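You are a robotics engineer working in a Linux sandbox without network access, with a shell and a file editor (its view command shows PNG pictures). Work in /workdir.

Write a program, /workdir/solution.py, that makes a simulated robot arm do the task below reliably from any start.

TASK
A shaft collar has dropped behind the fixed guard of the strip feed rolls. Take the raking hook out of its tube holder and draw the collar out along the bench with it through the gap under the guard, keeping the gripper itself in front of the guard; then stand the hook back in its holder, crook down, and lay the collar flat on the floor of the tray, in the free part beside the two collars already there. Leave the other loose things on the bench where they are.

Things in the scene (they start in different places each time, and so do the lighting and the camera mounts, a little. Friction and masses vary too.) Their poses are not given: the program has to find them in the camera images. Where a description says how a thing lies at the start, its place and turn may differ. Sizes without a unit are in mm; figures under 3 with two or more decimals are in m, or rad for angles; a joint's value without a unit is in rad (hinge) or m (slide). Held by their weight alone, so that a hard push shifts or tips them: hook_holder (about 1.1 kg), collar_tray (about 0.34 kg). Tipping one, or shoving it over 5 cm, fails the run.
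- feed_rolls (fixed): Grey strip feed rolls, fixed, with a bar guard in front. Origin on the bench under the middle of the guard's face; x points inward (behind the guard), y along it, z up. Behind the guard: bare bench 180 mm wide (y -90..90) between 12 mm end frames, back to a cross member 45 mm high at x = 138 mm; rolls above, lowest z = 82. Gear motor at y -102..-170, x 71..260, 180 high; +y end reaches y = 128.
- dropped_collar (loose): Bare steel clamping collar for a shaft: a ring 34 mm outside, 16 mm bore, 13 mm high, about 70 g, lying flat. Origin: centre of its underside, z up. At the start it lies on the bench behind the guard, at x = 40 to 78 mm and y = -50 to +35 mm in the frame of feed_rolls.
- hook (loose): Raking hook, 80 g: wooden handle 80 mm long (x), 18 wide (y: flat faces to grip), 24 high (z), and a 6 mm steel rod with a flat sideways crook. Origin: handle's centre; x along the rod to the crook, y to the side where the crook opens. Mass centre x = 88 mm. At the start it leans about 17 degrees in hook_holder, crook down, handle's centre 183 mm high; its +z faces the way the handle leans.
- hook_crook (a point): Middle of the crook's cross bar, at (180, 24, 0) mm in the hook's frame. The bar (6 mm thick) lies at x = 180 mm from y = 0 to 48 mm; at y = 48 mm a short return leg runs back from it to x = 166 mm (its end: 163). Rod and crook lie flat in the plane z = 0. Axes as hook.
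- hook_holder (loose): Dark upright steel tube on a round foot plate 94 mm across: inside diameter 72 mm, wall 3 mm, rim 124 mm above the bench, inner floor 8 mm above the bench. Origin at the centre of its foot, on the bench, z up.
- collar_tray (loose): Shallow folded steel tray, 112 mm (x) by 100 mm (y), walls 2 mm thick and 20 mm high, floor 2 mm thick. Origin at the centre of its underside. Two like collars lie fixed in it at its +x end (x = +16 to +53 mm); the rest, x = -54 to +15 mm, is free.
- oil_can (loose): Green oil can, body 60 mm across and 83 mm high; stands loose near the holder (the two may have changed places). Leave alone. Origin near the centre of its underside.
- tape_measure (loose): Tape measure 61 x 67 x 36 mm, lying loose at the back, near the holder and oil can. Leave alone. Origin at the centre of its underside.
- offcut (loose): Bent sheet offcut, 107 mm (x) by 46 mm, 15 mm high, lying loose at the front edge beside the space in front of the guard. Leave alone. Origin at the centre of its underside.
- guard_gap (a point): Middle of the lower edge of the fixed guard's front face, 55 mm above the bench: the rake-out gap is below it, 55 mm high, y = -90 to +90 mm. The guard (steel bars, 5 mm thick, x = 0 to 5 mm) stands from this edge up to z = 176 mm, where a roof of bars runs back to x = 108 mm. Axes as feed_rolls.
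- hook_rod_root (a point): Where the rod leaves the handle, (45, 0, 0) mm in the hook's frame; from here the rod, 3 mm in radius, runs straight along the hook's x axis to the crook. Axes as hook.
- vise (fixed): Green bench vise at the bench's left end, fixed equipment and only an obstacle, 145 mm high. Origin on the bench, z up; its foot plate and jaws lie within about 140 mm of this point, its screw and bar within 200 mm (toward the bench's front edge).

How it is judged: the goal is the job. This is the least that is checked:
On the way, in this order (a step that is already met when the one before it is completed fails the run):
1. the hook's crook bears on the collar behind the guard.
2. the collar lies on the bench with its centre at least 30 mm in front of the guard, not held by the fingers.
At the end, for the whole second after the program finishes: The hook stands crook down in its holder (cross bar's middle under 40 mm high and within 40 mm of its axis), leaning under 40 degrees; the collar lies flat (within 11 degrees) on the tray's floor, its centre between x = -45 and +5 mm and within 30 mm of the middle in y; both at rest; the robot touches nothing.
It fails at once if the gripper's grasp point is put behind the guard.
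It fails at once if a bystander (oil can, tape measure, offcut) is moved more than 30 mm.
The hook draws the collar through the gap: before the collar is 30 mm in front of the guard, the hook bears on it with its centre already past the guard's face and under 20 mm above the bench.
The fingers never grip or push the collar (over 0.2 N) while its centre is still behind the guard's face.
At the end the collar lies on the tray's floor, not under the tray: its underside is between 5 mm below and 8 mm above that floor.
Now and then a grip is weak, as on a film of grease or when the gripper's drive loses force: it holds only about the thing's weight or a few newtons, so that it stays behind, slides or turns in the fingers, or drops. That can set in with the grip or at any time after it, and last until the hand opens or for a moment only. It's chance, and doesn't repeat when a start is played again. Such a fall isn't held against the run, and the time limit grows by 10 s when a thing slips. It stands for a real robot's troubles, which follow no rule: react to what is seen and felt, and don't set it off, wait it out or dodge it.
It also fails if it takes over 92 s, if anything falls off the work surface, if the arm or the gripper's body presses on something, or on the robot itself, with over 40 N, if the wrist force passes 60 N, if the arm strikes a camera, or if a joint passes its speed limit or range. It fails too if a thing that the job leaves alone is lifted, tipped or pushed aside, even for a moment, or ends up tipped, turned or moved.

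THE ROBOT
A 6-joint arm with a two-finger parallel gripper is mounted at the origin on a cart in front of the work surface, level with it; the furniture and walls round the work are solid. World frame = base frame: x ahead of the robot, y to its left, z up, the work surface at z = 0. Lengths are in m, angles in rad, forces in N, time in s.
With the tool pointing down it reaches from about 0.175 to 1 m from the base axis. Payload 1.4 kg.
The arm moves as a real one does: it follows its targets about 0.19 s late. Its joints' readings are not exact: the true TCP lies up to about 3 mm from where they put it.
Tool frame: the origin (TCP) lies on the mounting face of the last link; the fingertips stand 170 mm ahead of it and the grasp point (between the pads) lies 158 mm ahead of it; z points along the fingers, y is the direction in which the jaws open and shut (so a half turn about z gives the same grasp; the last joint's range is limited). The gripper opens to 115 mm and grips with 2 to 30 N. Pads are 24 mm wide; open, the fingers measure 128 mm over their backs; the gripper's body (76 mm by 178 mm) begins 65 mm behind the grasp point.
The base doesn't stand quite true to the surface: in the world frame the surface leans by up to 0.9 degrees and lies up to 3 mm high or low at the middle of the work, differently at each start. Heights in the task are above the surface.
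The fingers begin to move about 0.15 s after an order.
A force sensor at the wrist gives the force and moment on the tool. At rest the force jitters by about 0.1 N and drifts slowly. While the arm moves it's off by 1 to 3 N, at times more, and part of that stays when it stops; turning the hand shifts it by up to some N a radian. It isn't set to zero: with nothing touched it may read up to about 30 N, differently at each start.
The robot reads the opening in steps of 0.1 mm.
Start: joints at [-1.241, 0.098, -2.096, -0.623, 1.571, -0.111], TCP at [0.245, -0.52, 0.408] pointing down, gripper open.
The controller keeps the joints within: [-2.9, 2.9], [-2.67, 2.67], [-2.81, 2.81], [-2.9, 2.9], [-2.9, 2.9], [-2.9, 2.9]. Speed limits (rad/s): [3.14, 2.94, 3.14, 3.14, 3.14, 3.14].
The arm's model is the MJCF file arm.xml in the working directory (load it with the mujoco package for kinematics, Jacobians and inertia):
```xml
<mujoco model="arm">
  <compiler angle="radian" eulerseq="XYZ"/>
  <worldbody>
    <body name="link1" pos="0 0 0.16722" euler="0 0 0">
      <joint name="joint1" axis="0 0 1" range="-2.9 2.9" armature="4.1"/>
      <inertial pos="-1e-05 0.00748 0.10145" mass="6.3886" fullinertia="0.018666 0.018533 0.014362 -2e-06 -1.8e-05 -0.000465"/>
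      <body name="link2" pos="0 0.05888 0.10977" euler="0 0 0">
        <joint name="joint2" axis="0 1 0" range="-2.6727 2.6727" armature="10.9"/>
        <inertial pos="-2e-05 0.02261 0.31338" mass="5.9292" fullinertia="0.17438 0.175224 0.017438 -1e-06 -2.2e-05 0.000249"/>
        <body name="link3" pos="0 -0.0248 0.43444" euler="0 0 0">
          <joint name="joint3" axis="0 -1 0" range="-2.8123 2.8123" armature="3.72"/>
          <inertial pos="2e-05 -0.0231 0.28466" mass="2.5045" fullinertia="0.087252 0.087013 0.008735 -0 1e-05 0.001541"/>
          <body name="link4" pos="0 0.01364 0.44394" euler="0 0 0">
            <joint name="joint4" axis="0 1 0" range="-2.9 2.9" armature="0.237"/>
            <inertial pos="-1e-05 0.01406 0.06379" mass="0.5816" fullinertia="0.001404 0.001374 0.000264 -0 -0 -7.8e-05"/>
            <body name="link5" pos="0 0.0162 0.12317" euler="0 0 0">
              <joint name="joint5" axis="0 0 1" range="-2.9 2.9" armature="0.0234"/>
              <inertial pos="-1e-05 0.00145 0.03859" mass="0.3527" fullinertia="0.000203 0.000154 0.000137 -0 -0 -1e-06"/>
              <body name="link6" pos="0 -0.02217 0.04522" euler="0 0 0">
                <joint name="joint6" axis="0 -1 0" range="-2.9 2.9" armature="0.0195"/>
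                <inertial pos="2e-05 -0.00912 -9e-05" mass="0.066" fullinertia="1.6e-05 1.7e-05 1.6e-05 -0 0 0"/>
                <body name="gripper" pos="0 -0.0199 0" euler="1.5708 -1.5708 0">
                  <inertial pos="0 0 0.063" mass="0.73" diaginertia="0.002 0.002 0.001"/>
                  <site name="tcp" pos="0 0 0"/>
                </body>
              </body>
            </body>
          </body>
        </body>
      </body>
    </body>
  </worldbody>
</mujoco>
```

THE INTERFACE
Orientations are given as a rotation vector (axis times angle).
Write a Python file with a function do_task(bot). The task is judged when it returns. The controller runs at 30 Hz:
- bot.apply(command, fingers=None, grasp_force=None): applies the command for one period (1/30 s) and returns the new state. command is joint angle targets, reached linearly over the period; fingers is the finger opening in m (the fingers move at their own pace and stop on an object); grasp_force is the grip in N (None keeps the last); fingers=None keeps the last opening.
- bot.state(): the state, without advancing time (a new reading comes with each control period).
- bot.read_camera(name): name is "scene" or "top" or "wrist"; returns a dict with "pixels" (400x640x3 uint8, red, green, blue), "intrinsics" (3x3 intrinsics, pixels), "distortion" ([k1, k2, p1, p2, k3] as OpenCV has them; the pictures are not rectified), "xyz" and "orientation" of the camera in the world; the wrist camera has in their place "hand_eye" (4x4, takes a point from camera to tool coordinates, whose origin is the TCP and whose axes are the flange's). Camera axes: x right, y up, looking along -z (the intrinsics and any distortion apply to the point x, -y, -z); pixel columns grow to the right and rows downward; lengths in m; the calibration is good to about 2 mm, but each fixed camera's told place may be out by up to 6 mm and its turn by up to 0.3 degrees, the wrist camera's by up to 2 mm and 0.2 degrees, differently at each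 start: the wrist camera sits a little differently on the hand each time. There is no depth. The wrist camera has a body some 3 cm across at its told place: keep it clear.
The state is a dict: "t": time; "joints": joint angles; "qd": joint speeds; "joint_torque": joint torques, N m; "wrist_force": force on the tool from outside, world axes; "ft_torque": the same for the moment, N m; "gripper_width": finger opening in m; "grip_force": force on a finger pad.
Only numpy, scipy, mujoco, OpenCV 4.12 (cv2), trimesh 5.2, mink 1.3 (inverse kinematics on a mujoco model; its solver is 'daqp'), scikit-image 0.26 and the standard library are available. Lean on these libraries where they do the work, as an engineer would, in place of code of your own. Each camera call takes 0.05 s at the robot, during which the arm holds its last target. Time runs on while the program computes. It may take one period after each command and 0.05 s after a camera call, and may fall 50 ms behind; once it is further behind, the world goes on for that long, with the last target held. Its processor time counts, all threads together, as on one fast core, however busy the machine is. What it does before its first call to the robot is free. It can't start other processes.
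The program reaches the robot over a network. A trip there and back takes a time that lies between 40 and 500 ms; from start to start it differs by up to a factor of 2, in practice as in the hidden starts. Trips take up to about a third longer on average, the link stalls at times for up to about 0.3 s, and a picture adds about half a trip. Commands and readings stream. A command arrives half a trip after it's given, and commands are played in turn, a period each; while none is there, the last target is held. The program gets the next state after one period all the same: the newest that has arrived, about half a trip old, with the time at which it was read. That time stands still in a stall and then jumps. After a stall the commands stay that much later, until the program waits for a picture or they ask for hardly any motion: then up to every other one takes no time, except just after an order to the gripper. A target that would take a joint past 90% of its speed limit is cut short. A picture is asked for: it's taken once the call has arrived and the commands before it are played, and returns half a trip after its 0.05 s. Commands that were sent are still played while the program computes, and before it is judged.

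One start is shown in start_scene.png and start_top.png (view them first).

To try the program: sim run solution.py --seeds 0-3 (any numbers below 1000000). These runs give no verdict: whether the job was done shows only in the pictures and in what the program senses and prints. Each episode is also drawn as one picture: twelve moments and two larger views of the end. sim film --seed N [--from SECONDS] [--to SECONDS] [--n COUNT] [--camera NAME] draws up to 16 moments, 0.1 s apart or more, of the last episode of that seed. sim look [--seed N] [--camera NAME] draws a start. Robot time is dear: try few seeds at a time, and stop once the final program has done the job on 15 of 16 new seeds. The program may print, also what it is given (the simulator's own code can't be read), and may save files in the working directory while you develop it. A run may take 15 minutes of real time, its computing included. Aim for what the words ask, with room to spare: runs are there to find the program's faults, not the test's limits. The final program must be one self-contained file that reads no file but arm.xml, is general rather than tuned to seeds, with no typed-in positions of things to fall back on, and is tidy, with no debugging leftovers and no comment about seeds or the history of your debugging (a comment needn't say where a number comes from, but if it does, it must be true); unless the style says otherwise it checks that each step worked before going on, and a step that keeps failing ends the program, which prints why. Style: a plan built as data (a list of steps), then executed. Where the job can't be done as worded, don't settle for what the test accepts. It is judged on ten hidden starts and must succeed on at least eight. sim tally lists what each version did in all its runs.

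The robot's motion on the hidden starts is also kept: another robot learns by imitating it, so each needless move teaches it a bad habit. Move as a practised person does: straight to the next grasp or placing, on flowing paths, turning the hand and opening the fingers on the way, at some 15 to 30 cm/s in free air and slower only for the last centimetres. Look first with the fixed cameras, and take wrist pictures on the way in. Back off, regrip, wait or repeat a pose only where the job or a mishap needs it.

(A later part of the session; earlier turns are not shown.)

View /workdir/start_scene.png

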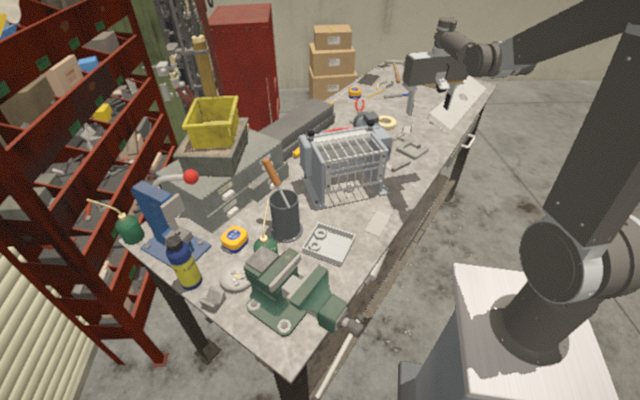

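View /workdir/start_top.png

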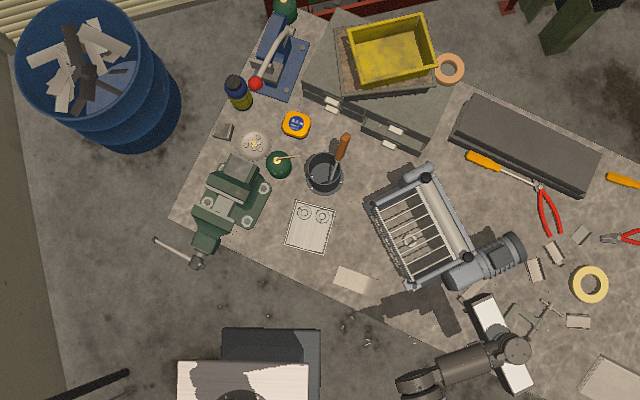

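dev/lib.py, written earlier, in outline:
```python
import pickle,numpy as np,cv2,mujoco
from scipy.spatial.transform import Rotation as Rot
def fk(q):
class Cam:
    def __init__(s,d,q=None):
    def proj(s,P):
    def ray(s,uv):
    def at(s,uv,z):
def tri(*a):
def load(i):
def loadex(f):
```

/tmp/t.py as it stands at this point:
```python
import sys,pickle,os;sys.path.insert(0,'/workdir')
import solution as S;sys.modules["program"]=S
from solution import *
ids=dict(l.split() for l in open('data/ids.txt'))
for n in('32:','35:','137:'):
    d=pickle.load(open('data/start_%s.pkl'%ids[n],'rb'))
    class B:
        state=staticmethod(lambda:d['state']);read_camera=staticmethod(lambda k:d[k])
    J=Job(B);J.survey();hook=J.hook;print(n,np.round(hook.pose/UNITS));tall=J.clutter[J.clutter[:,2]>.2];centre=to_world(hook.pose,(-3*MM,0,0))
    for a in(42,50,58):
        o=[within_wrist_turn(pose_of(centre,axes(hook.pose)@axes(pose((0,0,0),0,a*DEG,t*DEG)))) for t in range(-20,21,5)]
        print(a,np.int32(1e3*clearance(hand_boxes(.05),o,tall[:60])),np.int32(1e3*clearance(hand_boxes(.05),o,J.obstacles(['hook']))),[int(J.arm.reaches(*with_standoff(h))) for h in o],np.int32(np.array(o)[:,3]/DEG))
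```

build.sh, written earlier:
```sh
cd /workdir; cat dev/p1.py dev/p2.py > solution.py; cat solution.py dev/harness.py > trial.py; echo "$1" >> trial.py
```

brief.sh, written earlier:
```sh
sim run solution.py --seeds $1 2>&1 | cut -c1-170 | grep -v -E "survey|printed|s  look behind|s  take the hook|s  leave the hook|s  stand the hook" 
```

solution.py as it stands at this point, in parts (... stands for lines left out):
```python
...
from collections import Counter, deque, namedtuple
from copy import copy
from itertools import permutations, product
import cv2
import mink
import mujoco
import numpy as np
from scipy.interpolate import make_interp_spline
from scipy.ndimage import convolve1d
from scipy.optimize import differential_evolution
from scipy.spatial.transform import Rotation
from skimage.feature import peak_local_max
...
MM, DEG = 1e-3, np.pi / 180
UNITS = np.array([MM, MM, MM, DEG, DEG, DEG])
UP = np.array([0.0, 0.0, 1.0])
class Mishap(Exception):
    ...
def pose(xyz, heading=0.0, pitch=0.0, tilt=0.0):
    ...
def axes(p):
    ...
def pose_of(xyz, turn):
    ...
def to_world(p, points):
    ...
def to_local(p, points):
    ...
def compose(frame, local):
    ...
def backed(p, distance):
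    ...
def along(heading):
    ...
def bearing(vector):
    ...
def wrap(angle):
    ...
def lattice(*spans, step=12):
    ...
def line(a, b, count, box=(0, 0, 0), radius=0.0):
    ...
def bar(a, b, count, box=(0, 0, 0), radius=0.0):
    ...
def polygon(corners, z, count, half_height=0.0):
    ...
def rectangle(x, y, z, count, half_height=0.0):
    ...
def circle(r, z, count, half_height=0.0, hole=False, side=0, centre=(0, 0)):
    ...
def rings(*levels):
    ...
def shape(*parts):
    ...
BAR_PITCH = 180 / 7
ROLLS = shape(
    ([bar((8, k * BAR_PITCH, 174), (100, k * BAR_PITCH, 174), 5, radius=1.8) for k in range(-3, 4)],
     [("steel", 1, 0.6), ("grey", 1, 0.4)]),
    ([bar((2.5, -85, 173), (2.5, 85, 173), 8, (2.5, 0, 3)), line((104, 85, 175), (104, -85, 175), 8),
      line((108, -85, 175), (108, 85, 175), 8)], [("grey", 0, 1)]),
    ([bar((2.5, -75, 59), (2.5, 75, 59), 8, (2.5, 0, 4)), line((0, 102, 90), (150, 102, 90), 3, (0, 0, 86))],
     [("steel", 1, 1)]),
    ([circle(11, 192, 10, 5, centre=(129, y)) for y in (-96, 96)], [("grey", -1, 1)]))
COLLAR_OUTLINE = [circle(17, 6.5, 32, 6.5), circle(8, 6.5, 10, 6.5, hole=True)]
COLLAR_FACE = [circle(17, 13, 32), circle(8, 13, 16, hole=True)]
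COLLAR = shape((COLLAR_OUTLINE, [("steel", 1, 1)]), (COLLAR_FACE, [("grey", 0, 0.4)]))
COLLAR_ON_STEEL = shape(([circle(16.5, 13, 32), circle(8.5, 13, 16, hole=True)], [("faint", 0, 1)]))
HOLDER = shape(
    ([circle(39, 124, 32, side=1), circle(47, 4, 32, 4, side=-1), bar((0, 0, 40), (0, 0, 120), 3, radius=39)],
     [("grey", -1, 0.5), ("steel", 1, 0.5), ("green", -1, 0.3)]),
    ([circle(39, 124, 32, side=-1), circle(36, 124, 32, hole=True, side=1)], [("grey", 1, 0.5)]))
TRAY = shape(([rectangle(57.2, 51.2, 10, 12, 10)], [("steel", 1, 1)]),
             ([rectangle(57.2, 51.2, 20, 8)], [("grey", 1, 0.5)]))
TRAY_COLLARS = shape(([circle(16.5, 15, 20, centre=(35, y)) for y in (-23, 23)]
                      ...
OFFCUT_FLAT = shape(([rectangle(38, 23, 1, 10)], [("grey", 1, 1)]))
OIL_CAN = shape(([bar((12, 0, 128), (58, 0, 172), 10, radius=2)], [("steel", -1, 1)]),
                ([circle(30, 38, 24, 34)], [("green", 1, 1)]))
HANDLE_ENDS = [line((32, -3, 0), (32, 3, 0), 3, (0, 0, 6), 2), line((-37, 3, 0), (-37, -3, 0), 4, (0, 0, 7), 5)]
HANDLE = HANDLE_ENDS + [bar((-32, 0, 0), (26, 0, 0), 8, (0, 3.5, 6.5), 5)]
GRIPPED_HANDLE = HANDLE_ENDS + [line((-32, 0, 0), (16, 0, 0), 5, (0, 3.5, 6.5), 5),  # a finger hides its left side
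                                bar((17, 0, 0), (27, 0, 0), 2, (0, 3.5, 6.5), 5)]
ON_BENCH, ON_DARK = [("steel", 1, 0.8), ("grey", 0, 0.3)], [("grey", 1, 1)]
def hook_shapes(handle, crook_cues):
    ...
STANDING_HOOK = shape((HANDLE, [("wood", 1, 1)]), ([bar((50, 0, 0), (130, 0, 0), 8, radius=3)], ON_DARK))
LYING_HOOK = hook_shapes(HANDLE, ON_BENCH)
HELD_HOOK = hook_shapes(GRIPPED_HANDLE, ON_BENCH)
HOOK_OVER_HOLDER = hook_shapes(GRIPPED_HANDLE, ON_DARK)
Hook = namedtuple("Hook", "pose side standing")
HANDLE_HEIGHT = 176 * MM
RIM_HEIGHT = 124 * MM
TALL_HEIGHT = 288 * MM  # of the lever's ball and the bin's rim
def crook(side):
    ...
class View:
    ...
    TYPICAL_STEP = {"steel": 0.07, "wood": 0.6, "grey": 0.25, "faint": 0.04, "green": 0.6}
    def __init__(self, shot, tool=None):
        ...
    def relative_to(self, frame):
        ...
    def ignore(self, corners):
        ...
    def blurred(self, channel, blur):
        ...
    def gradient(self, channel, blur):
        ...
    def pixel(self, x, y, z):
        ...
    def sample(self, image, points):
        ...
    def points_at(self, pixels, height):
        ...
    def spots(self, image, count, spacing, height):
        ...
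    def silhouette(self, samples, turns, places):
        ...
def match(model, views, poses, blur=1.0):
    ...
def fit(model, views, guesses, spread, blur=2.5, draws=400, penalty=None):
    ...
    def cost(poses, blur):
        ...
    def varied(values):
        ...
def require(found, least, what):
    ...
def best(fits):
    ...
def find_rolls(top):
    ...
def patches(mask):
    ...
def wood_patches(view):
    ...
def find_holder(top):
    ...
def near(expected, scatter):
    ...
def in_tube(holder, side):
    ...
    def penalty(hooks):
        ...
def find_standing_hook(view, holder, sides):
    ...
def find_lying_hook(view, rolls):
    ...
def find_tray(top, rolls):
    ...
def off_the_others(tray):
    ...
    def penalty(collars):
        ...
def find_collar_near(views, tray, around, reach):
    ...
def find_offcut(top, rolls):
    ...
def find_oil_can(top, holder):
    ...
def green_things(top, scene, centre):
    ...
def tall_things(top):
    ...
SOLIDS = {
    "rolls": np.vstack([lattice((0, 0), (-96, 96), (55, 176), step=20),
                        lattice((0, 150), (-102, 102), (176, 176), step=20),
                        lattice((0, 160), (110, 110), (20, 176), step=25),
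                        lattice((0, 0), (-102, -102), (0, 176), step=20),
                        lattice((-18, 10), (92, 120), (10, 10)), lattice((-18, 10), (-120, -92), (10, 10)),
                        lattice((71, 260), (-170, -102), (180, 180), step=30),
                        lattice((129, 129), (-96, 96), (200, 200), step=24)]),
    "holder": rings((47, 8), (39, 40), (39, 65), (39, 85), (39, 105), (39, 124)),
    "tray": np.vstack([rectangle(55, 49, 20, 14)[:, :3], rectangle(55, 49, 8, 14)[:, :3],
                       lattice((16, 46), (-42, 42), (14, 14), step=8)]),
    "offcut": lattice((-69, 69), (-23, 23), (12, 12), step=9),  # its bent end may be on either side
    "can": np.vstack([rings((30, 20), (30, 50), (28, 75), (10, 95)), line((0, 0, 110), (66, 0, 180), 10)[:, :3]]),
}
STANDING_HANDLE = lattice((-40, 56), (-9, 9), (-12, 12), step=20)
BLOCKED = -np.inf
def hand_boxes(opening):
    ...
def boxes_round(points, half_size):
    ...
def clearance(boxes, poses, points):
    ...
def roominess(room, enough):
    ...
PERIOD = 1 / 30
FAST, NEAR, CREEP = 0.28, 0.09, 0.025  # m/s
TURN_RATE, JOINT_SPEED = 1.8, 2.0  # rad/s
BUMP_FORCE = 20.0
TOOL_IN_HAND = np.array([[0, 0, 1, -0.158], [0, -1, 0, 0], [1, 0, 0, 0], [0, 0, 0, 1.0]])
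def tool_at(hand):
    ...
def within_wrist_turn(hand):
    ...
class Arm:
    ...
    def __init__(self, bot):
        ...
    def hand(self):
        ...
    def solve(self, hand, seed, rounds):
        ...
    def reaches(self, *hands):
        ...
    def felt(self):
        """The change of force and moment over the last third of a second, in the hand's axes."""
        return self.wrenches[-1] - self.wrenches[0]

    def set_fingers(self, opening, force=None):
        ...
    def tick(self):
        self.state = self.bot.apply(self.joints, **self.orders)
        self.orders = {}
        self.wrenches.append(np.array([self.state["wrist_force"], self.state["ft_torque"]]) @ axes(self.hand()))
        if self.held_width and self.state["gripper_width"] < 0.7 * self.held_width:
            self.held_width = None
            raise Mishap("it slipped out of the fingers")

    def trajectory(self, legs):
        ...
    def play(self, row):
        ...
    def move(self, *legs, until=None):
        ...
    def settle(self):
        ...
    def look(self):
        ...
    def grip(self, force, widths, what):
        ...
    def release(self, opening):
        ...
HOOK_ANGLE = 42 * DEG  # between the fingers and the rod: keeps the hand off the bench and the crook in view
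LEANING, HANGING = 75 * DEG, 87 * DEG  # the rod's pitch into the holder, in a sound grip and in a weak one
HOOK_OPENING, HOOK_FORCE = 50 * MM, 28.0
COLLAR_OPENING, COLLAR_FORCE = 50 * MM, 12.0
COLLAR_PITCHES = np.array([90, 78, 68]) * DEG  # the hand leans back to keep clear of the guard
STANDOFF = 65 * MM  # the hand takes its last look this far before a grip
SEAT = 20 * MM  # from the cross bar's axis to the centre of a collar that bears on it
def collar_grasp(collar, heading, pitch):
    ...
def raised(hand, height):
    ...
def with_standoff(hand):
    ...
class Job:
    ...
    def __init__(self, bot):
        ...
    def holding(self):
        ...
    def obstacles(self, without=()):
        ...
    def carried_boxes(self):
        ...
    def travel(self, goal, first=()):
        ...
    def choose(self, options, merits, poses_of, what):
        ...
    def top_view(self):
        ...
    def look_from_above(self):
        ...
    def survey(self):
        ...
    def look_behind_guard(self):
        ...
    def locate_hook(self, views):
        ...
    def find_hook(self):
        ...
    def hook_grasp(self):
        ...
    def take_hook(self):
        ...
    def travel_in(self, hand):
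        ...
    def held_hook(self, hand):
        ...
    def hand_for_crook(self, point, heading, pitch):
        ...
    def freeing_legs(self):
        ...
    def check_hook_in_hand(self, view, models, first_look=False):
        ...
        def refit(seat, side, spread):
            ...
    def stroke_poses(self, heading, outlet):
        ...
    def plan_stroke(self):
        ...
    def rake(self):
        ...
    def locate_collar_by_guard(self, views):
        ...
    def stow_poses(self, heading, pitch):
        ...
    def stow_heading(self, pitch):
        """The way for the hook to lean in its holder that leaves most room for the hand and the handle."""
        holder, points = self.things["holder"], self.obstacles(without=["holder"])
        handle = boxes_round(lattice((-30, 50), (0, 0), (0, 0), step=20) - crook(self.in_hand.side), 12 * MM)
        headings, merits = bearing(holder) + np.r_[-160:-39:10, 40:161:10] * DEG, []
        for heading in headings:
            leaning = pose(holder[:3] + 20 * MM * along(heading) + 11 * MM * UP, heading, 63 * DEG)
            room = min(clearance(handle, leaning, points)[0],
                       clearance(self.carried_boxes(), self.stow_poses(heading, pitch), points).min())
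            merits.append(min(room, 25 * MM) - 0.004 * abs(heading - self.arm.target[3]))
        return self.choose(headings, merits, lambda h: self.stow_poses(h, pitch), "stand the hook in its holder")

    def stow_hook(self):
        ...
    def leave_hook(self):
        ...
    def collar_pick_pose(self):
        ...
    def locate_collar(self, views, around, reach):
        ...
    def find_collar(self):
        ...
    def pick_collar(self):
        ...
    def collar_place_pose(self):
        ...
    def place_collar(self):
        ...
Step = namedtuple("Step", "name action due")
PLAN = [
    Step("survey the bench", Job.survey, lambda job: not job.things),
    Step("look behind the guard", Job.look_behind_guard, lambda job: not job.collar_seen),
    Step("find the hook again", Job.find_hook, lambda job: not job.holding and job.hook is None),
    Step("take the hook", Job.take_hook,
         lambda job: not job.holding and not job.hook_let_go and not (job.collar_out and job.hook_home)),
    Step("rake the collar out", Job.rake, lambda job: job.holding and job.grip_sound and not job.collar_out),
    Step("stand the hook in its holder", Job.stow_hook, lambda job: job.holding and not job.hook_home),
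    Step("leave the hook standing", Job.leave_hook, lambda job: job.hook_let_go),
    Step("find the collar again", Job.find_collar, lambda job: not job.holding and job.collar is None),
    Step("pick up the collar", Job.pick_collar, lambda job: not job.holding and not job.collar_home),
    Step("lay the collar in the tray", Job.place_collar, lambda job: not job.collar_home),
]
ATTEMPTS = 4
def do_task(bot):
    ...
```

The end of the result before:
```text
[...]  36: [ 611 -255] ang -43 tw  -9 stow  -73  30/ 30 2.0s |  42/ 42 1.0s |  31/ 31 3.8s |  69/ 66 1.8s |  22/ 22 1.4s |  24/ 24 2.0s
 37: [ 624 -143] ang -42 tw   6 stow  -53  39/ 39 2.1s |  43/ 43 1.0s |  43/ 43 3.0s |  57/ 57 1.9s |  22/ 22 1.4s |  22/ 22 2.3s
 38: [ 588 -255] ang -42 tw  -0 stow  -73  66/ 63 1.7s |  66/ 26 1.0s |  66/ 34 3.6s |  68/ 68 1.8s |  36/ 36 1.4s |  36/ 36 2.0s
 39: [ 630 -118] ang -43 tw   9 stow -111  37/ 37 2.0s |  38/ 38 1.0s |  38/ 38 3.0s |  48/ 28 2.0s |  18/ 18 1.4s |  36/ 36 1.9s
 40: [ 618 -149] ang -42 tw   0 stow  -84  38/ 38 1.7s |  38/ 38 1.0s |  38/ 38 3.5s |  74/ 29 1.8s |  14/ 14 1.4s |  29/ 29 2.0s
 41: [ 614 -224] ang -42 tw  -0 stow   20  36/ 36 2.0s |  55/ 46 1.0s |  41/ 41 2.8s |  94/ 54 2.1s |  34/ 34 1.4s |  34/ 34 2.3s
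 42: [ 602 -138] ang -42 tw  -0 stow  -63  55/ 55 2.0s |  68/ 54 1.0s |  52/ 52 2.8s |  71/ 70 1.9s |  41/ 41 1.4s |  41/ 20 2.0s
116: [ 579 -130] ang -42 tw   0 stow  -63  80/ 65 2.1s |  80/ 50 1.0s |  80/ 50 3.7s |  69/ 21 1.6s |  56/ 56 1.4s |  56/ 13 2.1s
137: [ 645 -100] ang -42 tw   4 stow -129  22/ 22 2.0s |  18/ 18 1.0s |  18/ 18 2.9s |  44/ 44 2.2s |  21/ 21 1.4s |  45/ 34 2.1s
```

```bash
cd /workdir && sim run trial.py --seeds 29,32,35,41,137 2>&1 | cut -c1-170 | grep -E "^seed.*ran|peaks|failed|Giving|done|in hand|choose (grip the hook|stand)|Trace|Error|OVER"; python dev/audit.py $(grep -E "^(29|32|35|41|137):" data/ids.txt | cut -d' ' -f2)
```

View /tmp/audit.png

```text
seed 29: ran (33.82 s, 1.5 s of it while the program computed)
  peaks (forces smoothed over 0.04 s; joint_speed as a share of its limit): {'wrist_N': 9.91, 'joint_speed': 0.61}
          choose grip the hook [ 662. -231.  184. -189.  106.    2.] room [18. 47.] 
          choose grip the hook [ 661. -233.  185. -187.  108.    1.] room [19. 48.] 
          in hand [  5.7   1.7   2.4   4.4 -41.7   6. ] w 19.1 True
          in hand [  6.    1.8   2.6   4.  -42.    5.3] w 18.9 True
          choose stand the hook in its holder [ 670. -212.  349. -152.  117.   -1.] room [65. 52. 32.] 
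          fit HOOK_OVER_HOLDER[-1] [ 0.1  0.3  0.2  0.1 -0.2  0.2] 0.52 140ms
          in hand [  5.9   2.1   2.8   4.3 -42.2   5.4] w 18.9 True
     29.8 s  done
seed 32: ran (35.43 s, 1.56 s of it while the program computed)
  peaks (forces smoothed over 0.04 s; joint_speed as a share of its limit): {'wrist_N': 9.86, 'joint_speed': 0.61}
          choose grip the hook [ 683. -127.  177.  145.  121.    7.] room [ 8. 13.] 
          choose grip the hook [ 678. -124.  182.  145.  124.    6.] room [14. 25.] 
          in hand [  3.6   0.5   3.5  -6.1 -55.4  -4. ] w 18.3 True
          in hand [  4.    0.4   3.4  -6.3 -55.5  -4. ] w 18.3 True
          choose stand the hook in its holder [ 674.  -48.  343. -105.  130.    2.] room [40. 26. 25.] 
          fit HOOK_OVER_HOLDER[-1] [-0.3 -0.  -0.1 -0.2 -0.3 -0.4] 0.38 138ms
          in hand [  4.    0.4   3.1  -6.7 -55.9  -4.1] w 18.3 True
     31.5 s  done
seed 35: ran (33.57 s, 1.36 s of it while the program computed)
  peaks (forces smoothed over 0.04 s; joint_speed as a share of its limit): {'wrist_N': 4.26, 'joint_speed': 0.62}
          choose grip the hook [ 665. -167.  174.  115.  106.    2.] room [11. 11.] 
          choose grip the hook [ 665. -165.  181.  117.  109.    1.] room [14. 14.] 
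          in hand [  4.1   1.2   3.2  -1.7 -42.1  -1.3] w 18.8 True
          in hand [  4.5   1.5   3.3   1.  -42.9   1. ] w 18.4 True
          choose stand the hook in its holder [ 703.  -86.  340. -119.  118.   -0.] room [47. 29. 39.] 
          fit HOOK_OVER_HOLDER[-1] [-0.4  0.   0.1 -0.3 -0.5  0.4] 0.46 140ms
          in hand [  4.1   1.5   3.1   1.1 -43.4   1.5] w 18.4 True
     29.6 s  done
seed 41: ran (33.26 s, 1.47 s of it while the program computed)
  peaks (forces smoothed over 0.04 s; joint_speed as a share of its limit): {'wrist_N': 5.51, 'joint_speed': 0.61}
          choose grip the hook [ 671. -237.  182. -174.  106.    4.] room [31. 56.] 
          choose grip the hook [ 665. -239.  187. -172.  108.    2.] room [34. 61.] 
          in hand [  5.9   1.8   2.8   1.4 -40.6   2.7] w 18.2 True
          in hand [  5.9   1.9   2.8   1.4 -40.8   2.5] w 18.2 True
          choose stand the hook in its holder [ 622. -178.  349.  -68.  116.   -0.] room [91. 41. 21.] 
          fit HOOK_OVER_HOLDER[-1] [-0.1  0.1 -0.  -0.5 -0.3 -2.6] 0.43 140ms
          in hand [  5.8   2.    2.7  -0.7 -41.    0.8] w 18.2 True
     29.4 s  done
seed 137: ran (33.47 s, 1.59 s of it while the program computed)
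  peaks (forces smoothed over 0.04 s; joint_speed as a share of its limit): {'wrist_N': 5.04, 'joint_speed': 0.63}
          choose grip the hook [ 704. -124.  172. -180.  113.    3.] room [27. 29.] 
          choose grip the hook [ 697. -122.  179. -178.  107.    2.] room [25. 33.] 
          in hand [  3.6   1.1   2.8   0.6 -40.3   1.3] w 18.3 True
          in hand [  3.7   1.    2.9   0.9 -41.    1.2] w 18.1 True
          choose stand the hook in its holder [ 693.  -75.  340. -118.  116.   -0.] room [43. 25. 40.] 
          fit HOOK_OVER_HOLDER[-1] [-0.3  0.2  0.7  0.  -0.1 -0.4] 0.49 156ms
          in hand [  3.    1.1   3.2   0.7 -41.1   0.9] w 18.1 True
     29.5 s  done
3845_1786 grasp x max -20; hand/rolls 19@25.5 hand/tray 12@28.7 hand/can 18@22.0 hand/green 11@29.1 hook/rolls 7@12.7 hook/holder 5@7.9
3697_1860 grasp x max -17; hand/tray 6@15.0 hand/green 12@8.2 hook/rolls 9@13.9 hook/holder 4@8.2 hook/tray 9@16.1
3838_2072 grasp x max -24; hand/tray 12@28.5 hand/offcut 17@12.0 hand/green 14@19.8 hook/rolls 11@12.4 hook/holder 3@6.8
3609_1821 grasp x max -23; hand/rolls 18@25.3 hand/tray 12@28.2 hook/rolls 9@12.7 hook/holder 3@7.1 hook/tray 18@15.5
3541_1895 grasp x max -22; hand/rolls 19@25.5 hand/tray 12@28.4 hand/green 15@19.7 hook/rolls 8@12.6 hook/holder 4@7.6
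```

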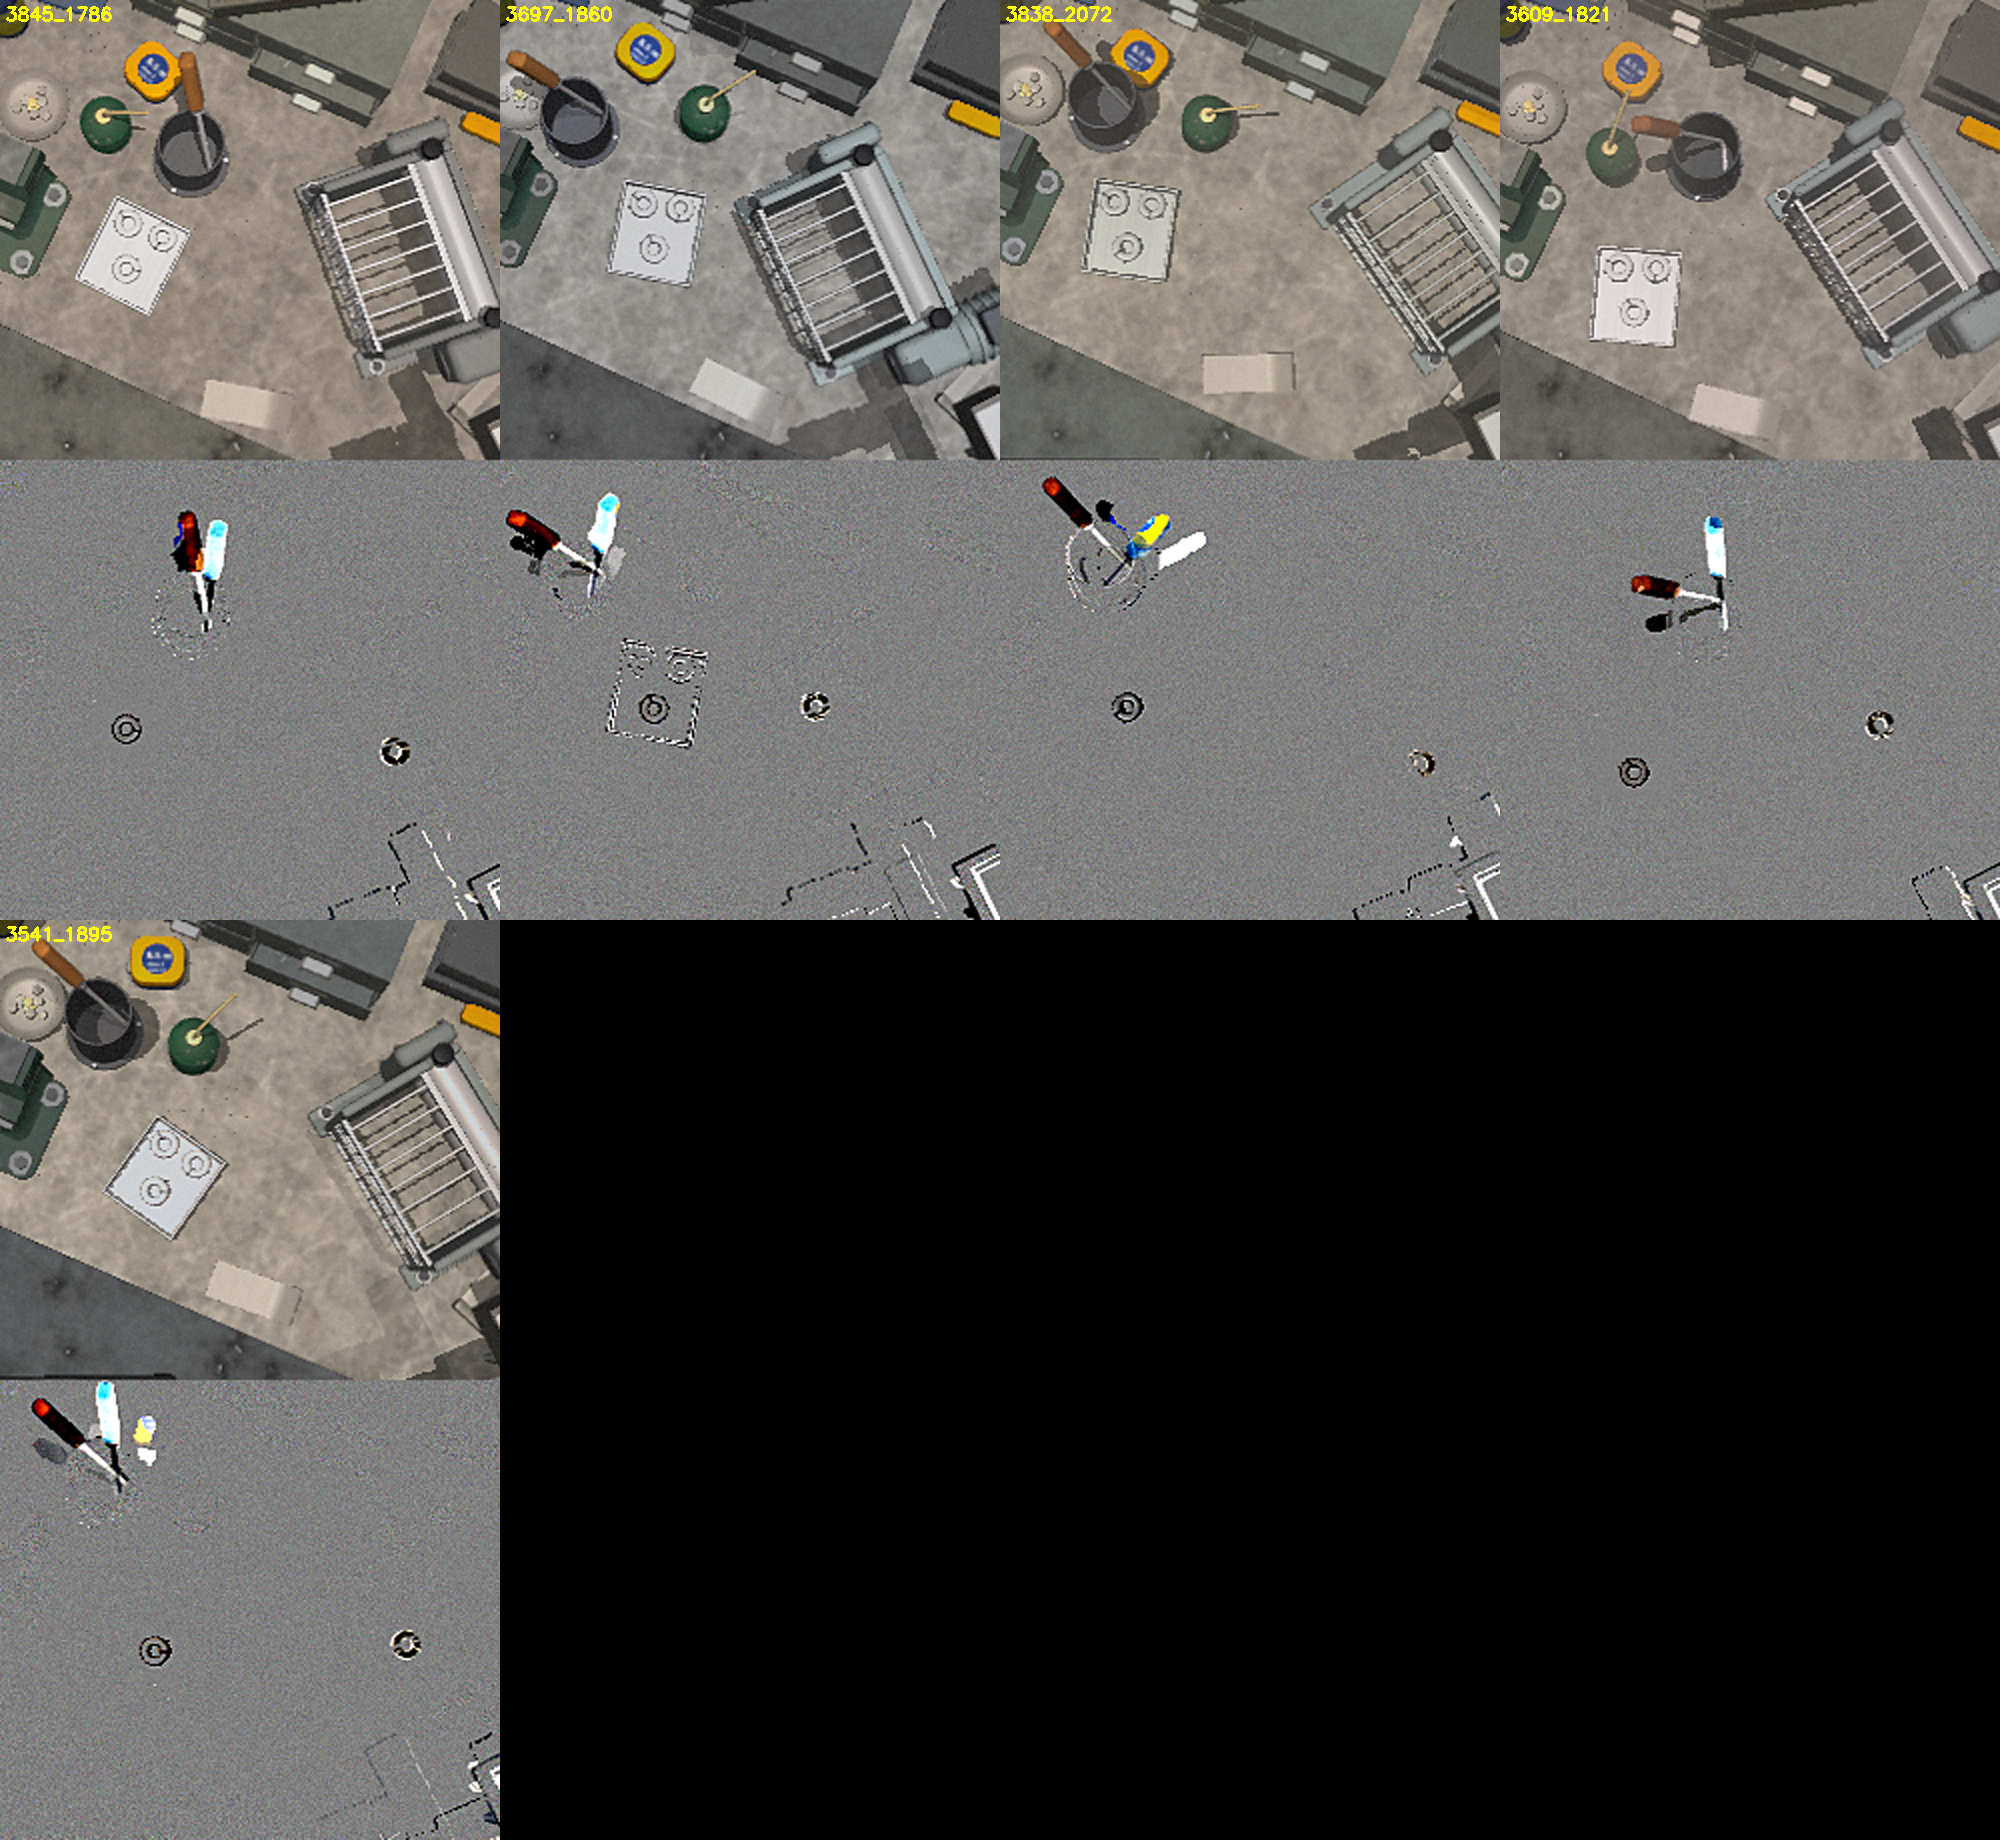

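```bash
cd /workdir && python - <<'EOF'
exec(open('dev/e.py').read())
rep(P2, '''            merits.append(min(room, 25 * MM) - 0.004 * abs(heading - self.arm.target[3]))
''', '''            turn = abs(heading - self.arm.target[3])
            just_failed = self.attempt > 0 and turn < 35 * DEG
            merits.append(min(room, 25 * MM) - 0.004 * turn - 0.02 * just_failed)
''')
EOF
sh dev/build.sh ""; awk 'length>120{print FILENAME": "FNR": "length}' solution.py; md5sum solution.py; sh dev/brief.sh 150-155 | grep -v -E "drawn|rake the|pick up|lay the"
```

```text
dd1ae3730480203e5eb6967800029401  solution.py
seed 150: ran (30.31 s, 1.35 s of it while the program computed)
  peaks (forces smoothed over 0.04 s; joint_speed as a share of its limit): {'wrist_N': 4.09, 'joint_speed': 0.63}
     29.0 s  done
seed 151: ran (31.42 s, 1.43 s of it while the program computed)
  peaks (forces smoothed over 0.04 s; joint_speed as a share of its limit): {'wrist_N': 5.71, 'joint_speed': 0.6}
     30.1 s  done
seed 152: ran (30.59 s, 1.39 s of it while the program computed)
  peaks (forces smoothed over 0.04 s; joint_speed as a share of its limit): {'wrist_N': 5.06, 'joint_speed': 0.63}
     29.3 s  done
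seed 153: ran (32.42 s, 1.57 s of it while the program computed)
  peaks (forces smoothed over 0.04 s; joint_speed as a share of its limit): {'wrist_N': 4.39, 'joint_speed': 0.61}
             failed: the hand bumped into something
     31.1 s  done
seed 154: ran (32.83 s, 1.57 s of it while the program computed)
  peaks (forces smoothed over 0.04 s; joint_speed as a share of its limit): {'wrist_N': 4.37, 'joint_speed': 0.59}
     31.5 s  done
seed 155: ran (31.42 s, 1.24 s of it while the program computed)
  peaks (forces smoothed over 0.04 s; joint_speed as a share of its limit): {'wrist_N': 9.67, 'joint_speed': 0.6}
     30.1 s  done
6 run
```

```bash
cd /workdir && sh dev/build.sh "VERBOSE=False"; sim run trial.py --seeds 153 | cut -c1-150; cat > /tmp/t.py <<'EOF'
import sys,pickle,glob,os;sys.path.insert(0,'/workdir');sys.path.insert(0,'/workdir/dev')
import solution;sys.modules["program"]=solution
from solution import *;import lib
for f in sorted(glob.glob('data/run_*.pkl'),key=os.path.getmtime)[-22:]:
    R=pickle.load(open(f,'rb'));L=R['log'][:R.get('end')]
    t=np.array([s['t'] for q,s in L]);W=np.array([s['wrist_force'] for q,s in L]);F=np.array([s['wrist_force']@lib.fk(s['joints'])[:3,:3] for q,s in L])
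    d=np.linalg.norm(F[9:]-F[:-9],axis=1);e=np.linalg.norm(W[9:]-W[:-9],axis=1);i=d.argmax()
    print(f[9:18],'off %.0f hand-axes max %.1f @%.1f (span %.2f) world max %.1f @%.1f'%(np.linalg.norm(W[0]),d[i],t[i+9],t[i+9]-t[i],e.max(),t[e.argmax()+9]))
EOF
python /tmp/t.py
```

```text
seed 153: ran (35.23 s, 1.77 s of it while the program computed)
  peaks (forces smoothed over 0.04 s; joint_speed as a share of its limit): {'wrist_N': 4.13, 'joint_speed': 0.61}
  printed:
      0.0 s  survey the bench
    ID 3698_2080
      0.0 s  look behind the guard
      2.8 s  take the hook
      6.8 s  rake the collar out
             failed: the hand bumped into something
     10.5 s  rake the collar out
          in hand [  3.4   1.1   2.7   0.8 -40.5   2. ] w 18.2 True
          touch True dz to end 5.5
          in hand [  3.4   1.2   3.2   0.6 -40.9   1.2] w 18.1 True
     18.1 s  stand the hook in its holder
          in hand [  3.4   1.2   3.3   0.4 -40.9   1. ] w 18.1 True
     23.1 s  leave the hook standing
     24.9 s  pick up the collar
          collar in tray frame [ -14.1 -130.5    0. ]
     26.9 s  lay the collar in the tray
          touch False dz to end 1.9
          collar in tray frame [-20.   -0.7   2. ]
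     31.3 s  done
seed 153 drawn, picture: /workdir/pics/film_132_153.png
1 run
3654_2077 off 6 hand-axes max 7.9 @26.5 (span 0.30) world max 7.9 @26.5
3861_1947 off 24 hand-axes max 8.1 @31.0 (span 0.29) world max 8.1 @31.0
3625_2138 off 15 hand-axes max 12.3 @4.5 (span 0.30) world max 8.1 @32.4
3768_2019 off 12 hand-axes max 9.0 @4.3 (span 0.31) world max 5.9 @40.1
4003_1915 off 15 hand-axes max 9.6 @24.6 (span 0.29) world max 9.3 @30.2
3855_2176 off 17 hand-axes max 9.6 @4.4 (span 0.30) world max 7.2 @27.2
3679_2161 off 18 hand-axes max 7.7 @31.8 (span 0.31) world max 6.6 @39.2
3388_2312 off 3 hand-axes max 7.7 @4.6 (span 0.30) world max 6.7 @26.1
3792_1749 off 14 hand-axes max 11.8 @9.2 (span 0.30) world max 7.4 @31.2
3842_1773 off 10 hand-axes max 11.8 @19.6 (span 0.30) world max 11.8 @19.6
3350_1938 off 14 hand-axes max 11.5 @3.6 (span 0.30) world max 7.3 @25.4
3731_2088 off 5 hand-axes max 12.3 @29.4 (span 0.30) world max 12.2 @29.4
4032_2100 off 13 hand-axes max 6.5 @18.2 (span 0.30) world max 5.7 @26.7
4043_1959 off 11 hand-axes max 9.8 @29.0 (span 0.30) world max 9.7 @29.0
3812_2095 off 7 hand-axes max 8.2 @28.8 (span 0.31) world max 8.2 @28.8
3547_1895 off 13 hand-axes max 10.6 @4.4 (span 0.30) world max 7.6 @26.8
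3838_2072 off 7 hand-axes max 7.7 @3.8 (span 0.30) world max 6.6 @25.6
3609_1821 off 11 hand-axes max 7.0 @28.0 (span 0.30) world max 7.0 @28.0
3845_1786 off 13 hand-axes max 11.3 @4.1 (span 0.31) world max 10.8 @28.4
3697_1860 off 11 hand-axes max 11.0 @15.0 (span 0.30) world max 11.0 @15.0
3541_1895 off 11 hand-axes max 11.0 @4.3 (span 0.30) world max 7.3 @25.6
3698_2080 off 33 hand-axes max 21.3 @9.8 (span 0.30) world max 5.6 @2.3
```

```bash
cd /workdir && python - <<'EOF'
exec(open('dev/e.py').read())
rep(P2, "        return self.wrenches[-1] - self.wrenches[0]\n", "        return (self.wrenches[-1] - self.wrenches[0]) @ axes(self.target)\n")
rep(P2, '''self.state["ft_torque"]]) @ axes(self.hand()))''', '''self.state["ft_torque"]]))''')
EOF
sh dev/build.sh ""; md5sum solution.py; sh dev/brief.sh 160-165 | grep -v -E "drawn|rake the|pick up|lay the"
```

```text
0ef27f1c022e81d66c97999fc209f3e0  solution.py
seed 160: ran (31.27 s, 1.39 s of it while the program computed)
  peaks (forces smoothed over 0.04 s; joint_speed as a share of its limit): {'wrist_N': 4.83, 'joint_speed': 0.61}
     30.0 s  done
seed 161: ran (30.95 s, 1.42 s of it while the program computed)
  peaks (forces smoothed over 0.04 s; joint_speed as a share of its limit): {'wrist_N': 4.97, 'joint_speed': 0.61}
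     29.6 s  done
seed 162: ran (30.77 s, 1.53 s of it while the program computed)
  peaks (forces smoothed over 0.04 s; joint_speed as a share of its limit): {'wrist_N': 6.21, 'joint_speed': 0.63}
     29.4 s  done
seed 163: ran (30.5 s, 1.37 s of it while the program computed)
  peaks (forces smoothed over 0.04 s; joint_speed as a share of its limit): {'wrist_N': 4.07, 'joint_speed': 0.63}
     29.2 s  done
seed 164: ran (30.27 s, 1.57 s of it while the program computed)
  peaks (forces smoothed over 0.04 s; joint_speed as a share of its limit): {'wrist_N': 3.5, 'joint_speed': 0.62}
     28.9 s  done
seed 165: ran (31.57 s, 1.46 s of it while the program computed)
  peaks (forces smoothed over 0.04 s; joint_speed as a share of its limit): {'wrist_N': 6.57, 'joint_speed': 0.62}
     30.2 s  done
6 run
```

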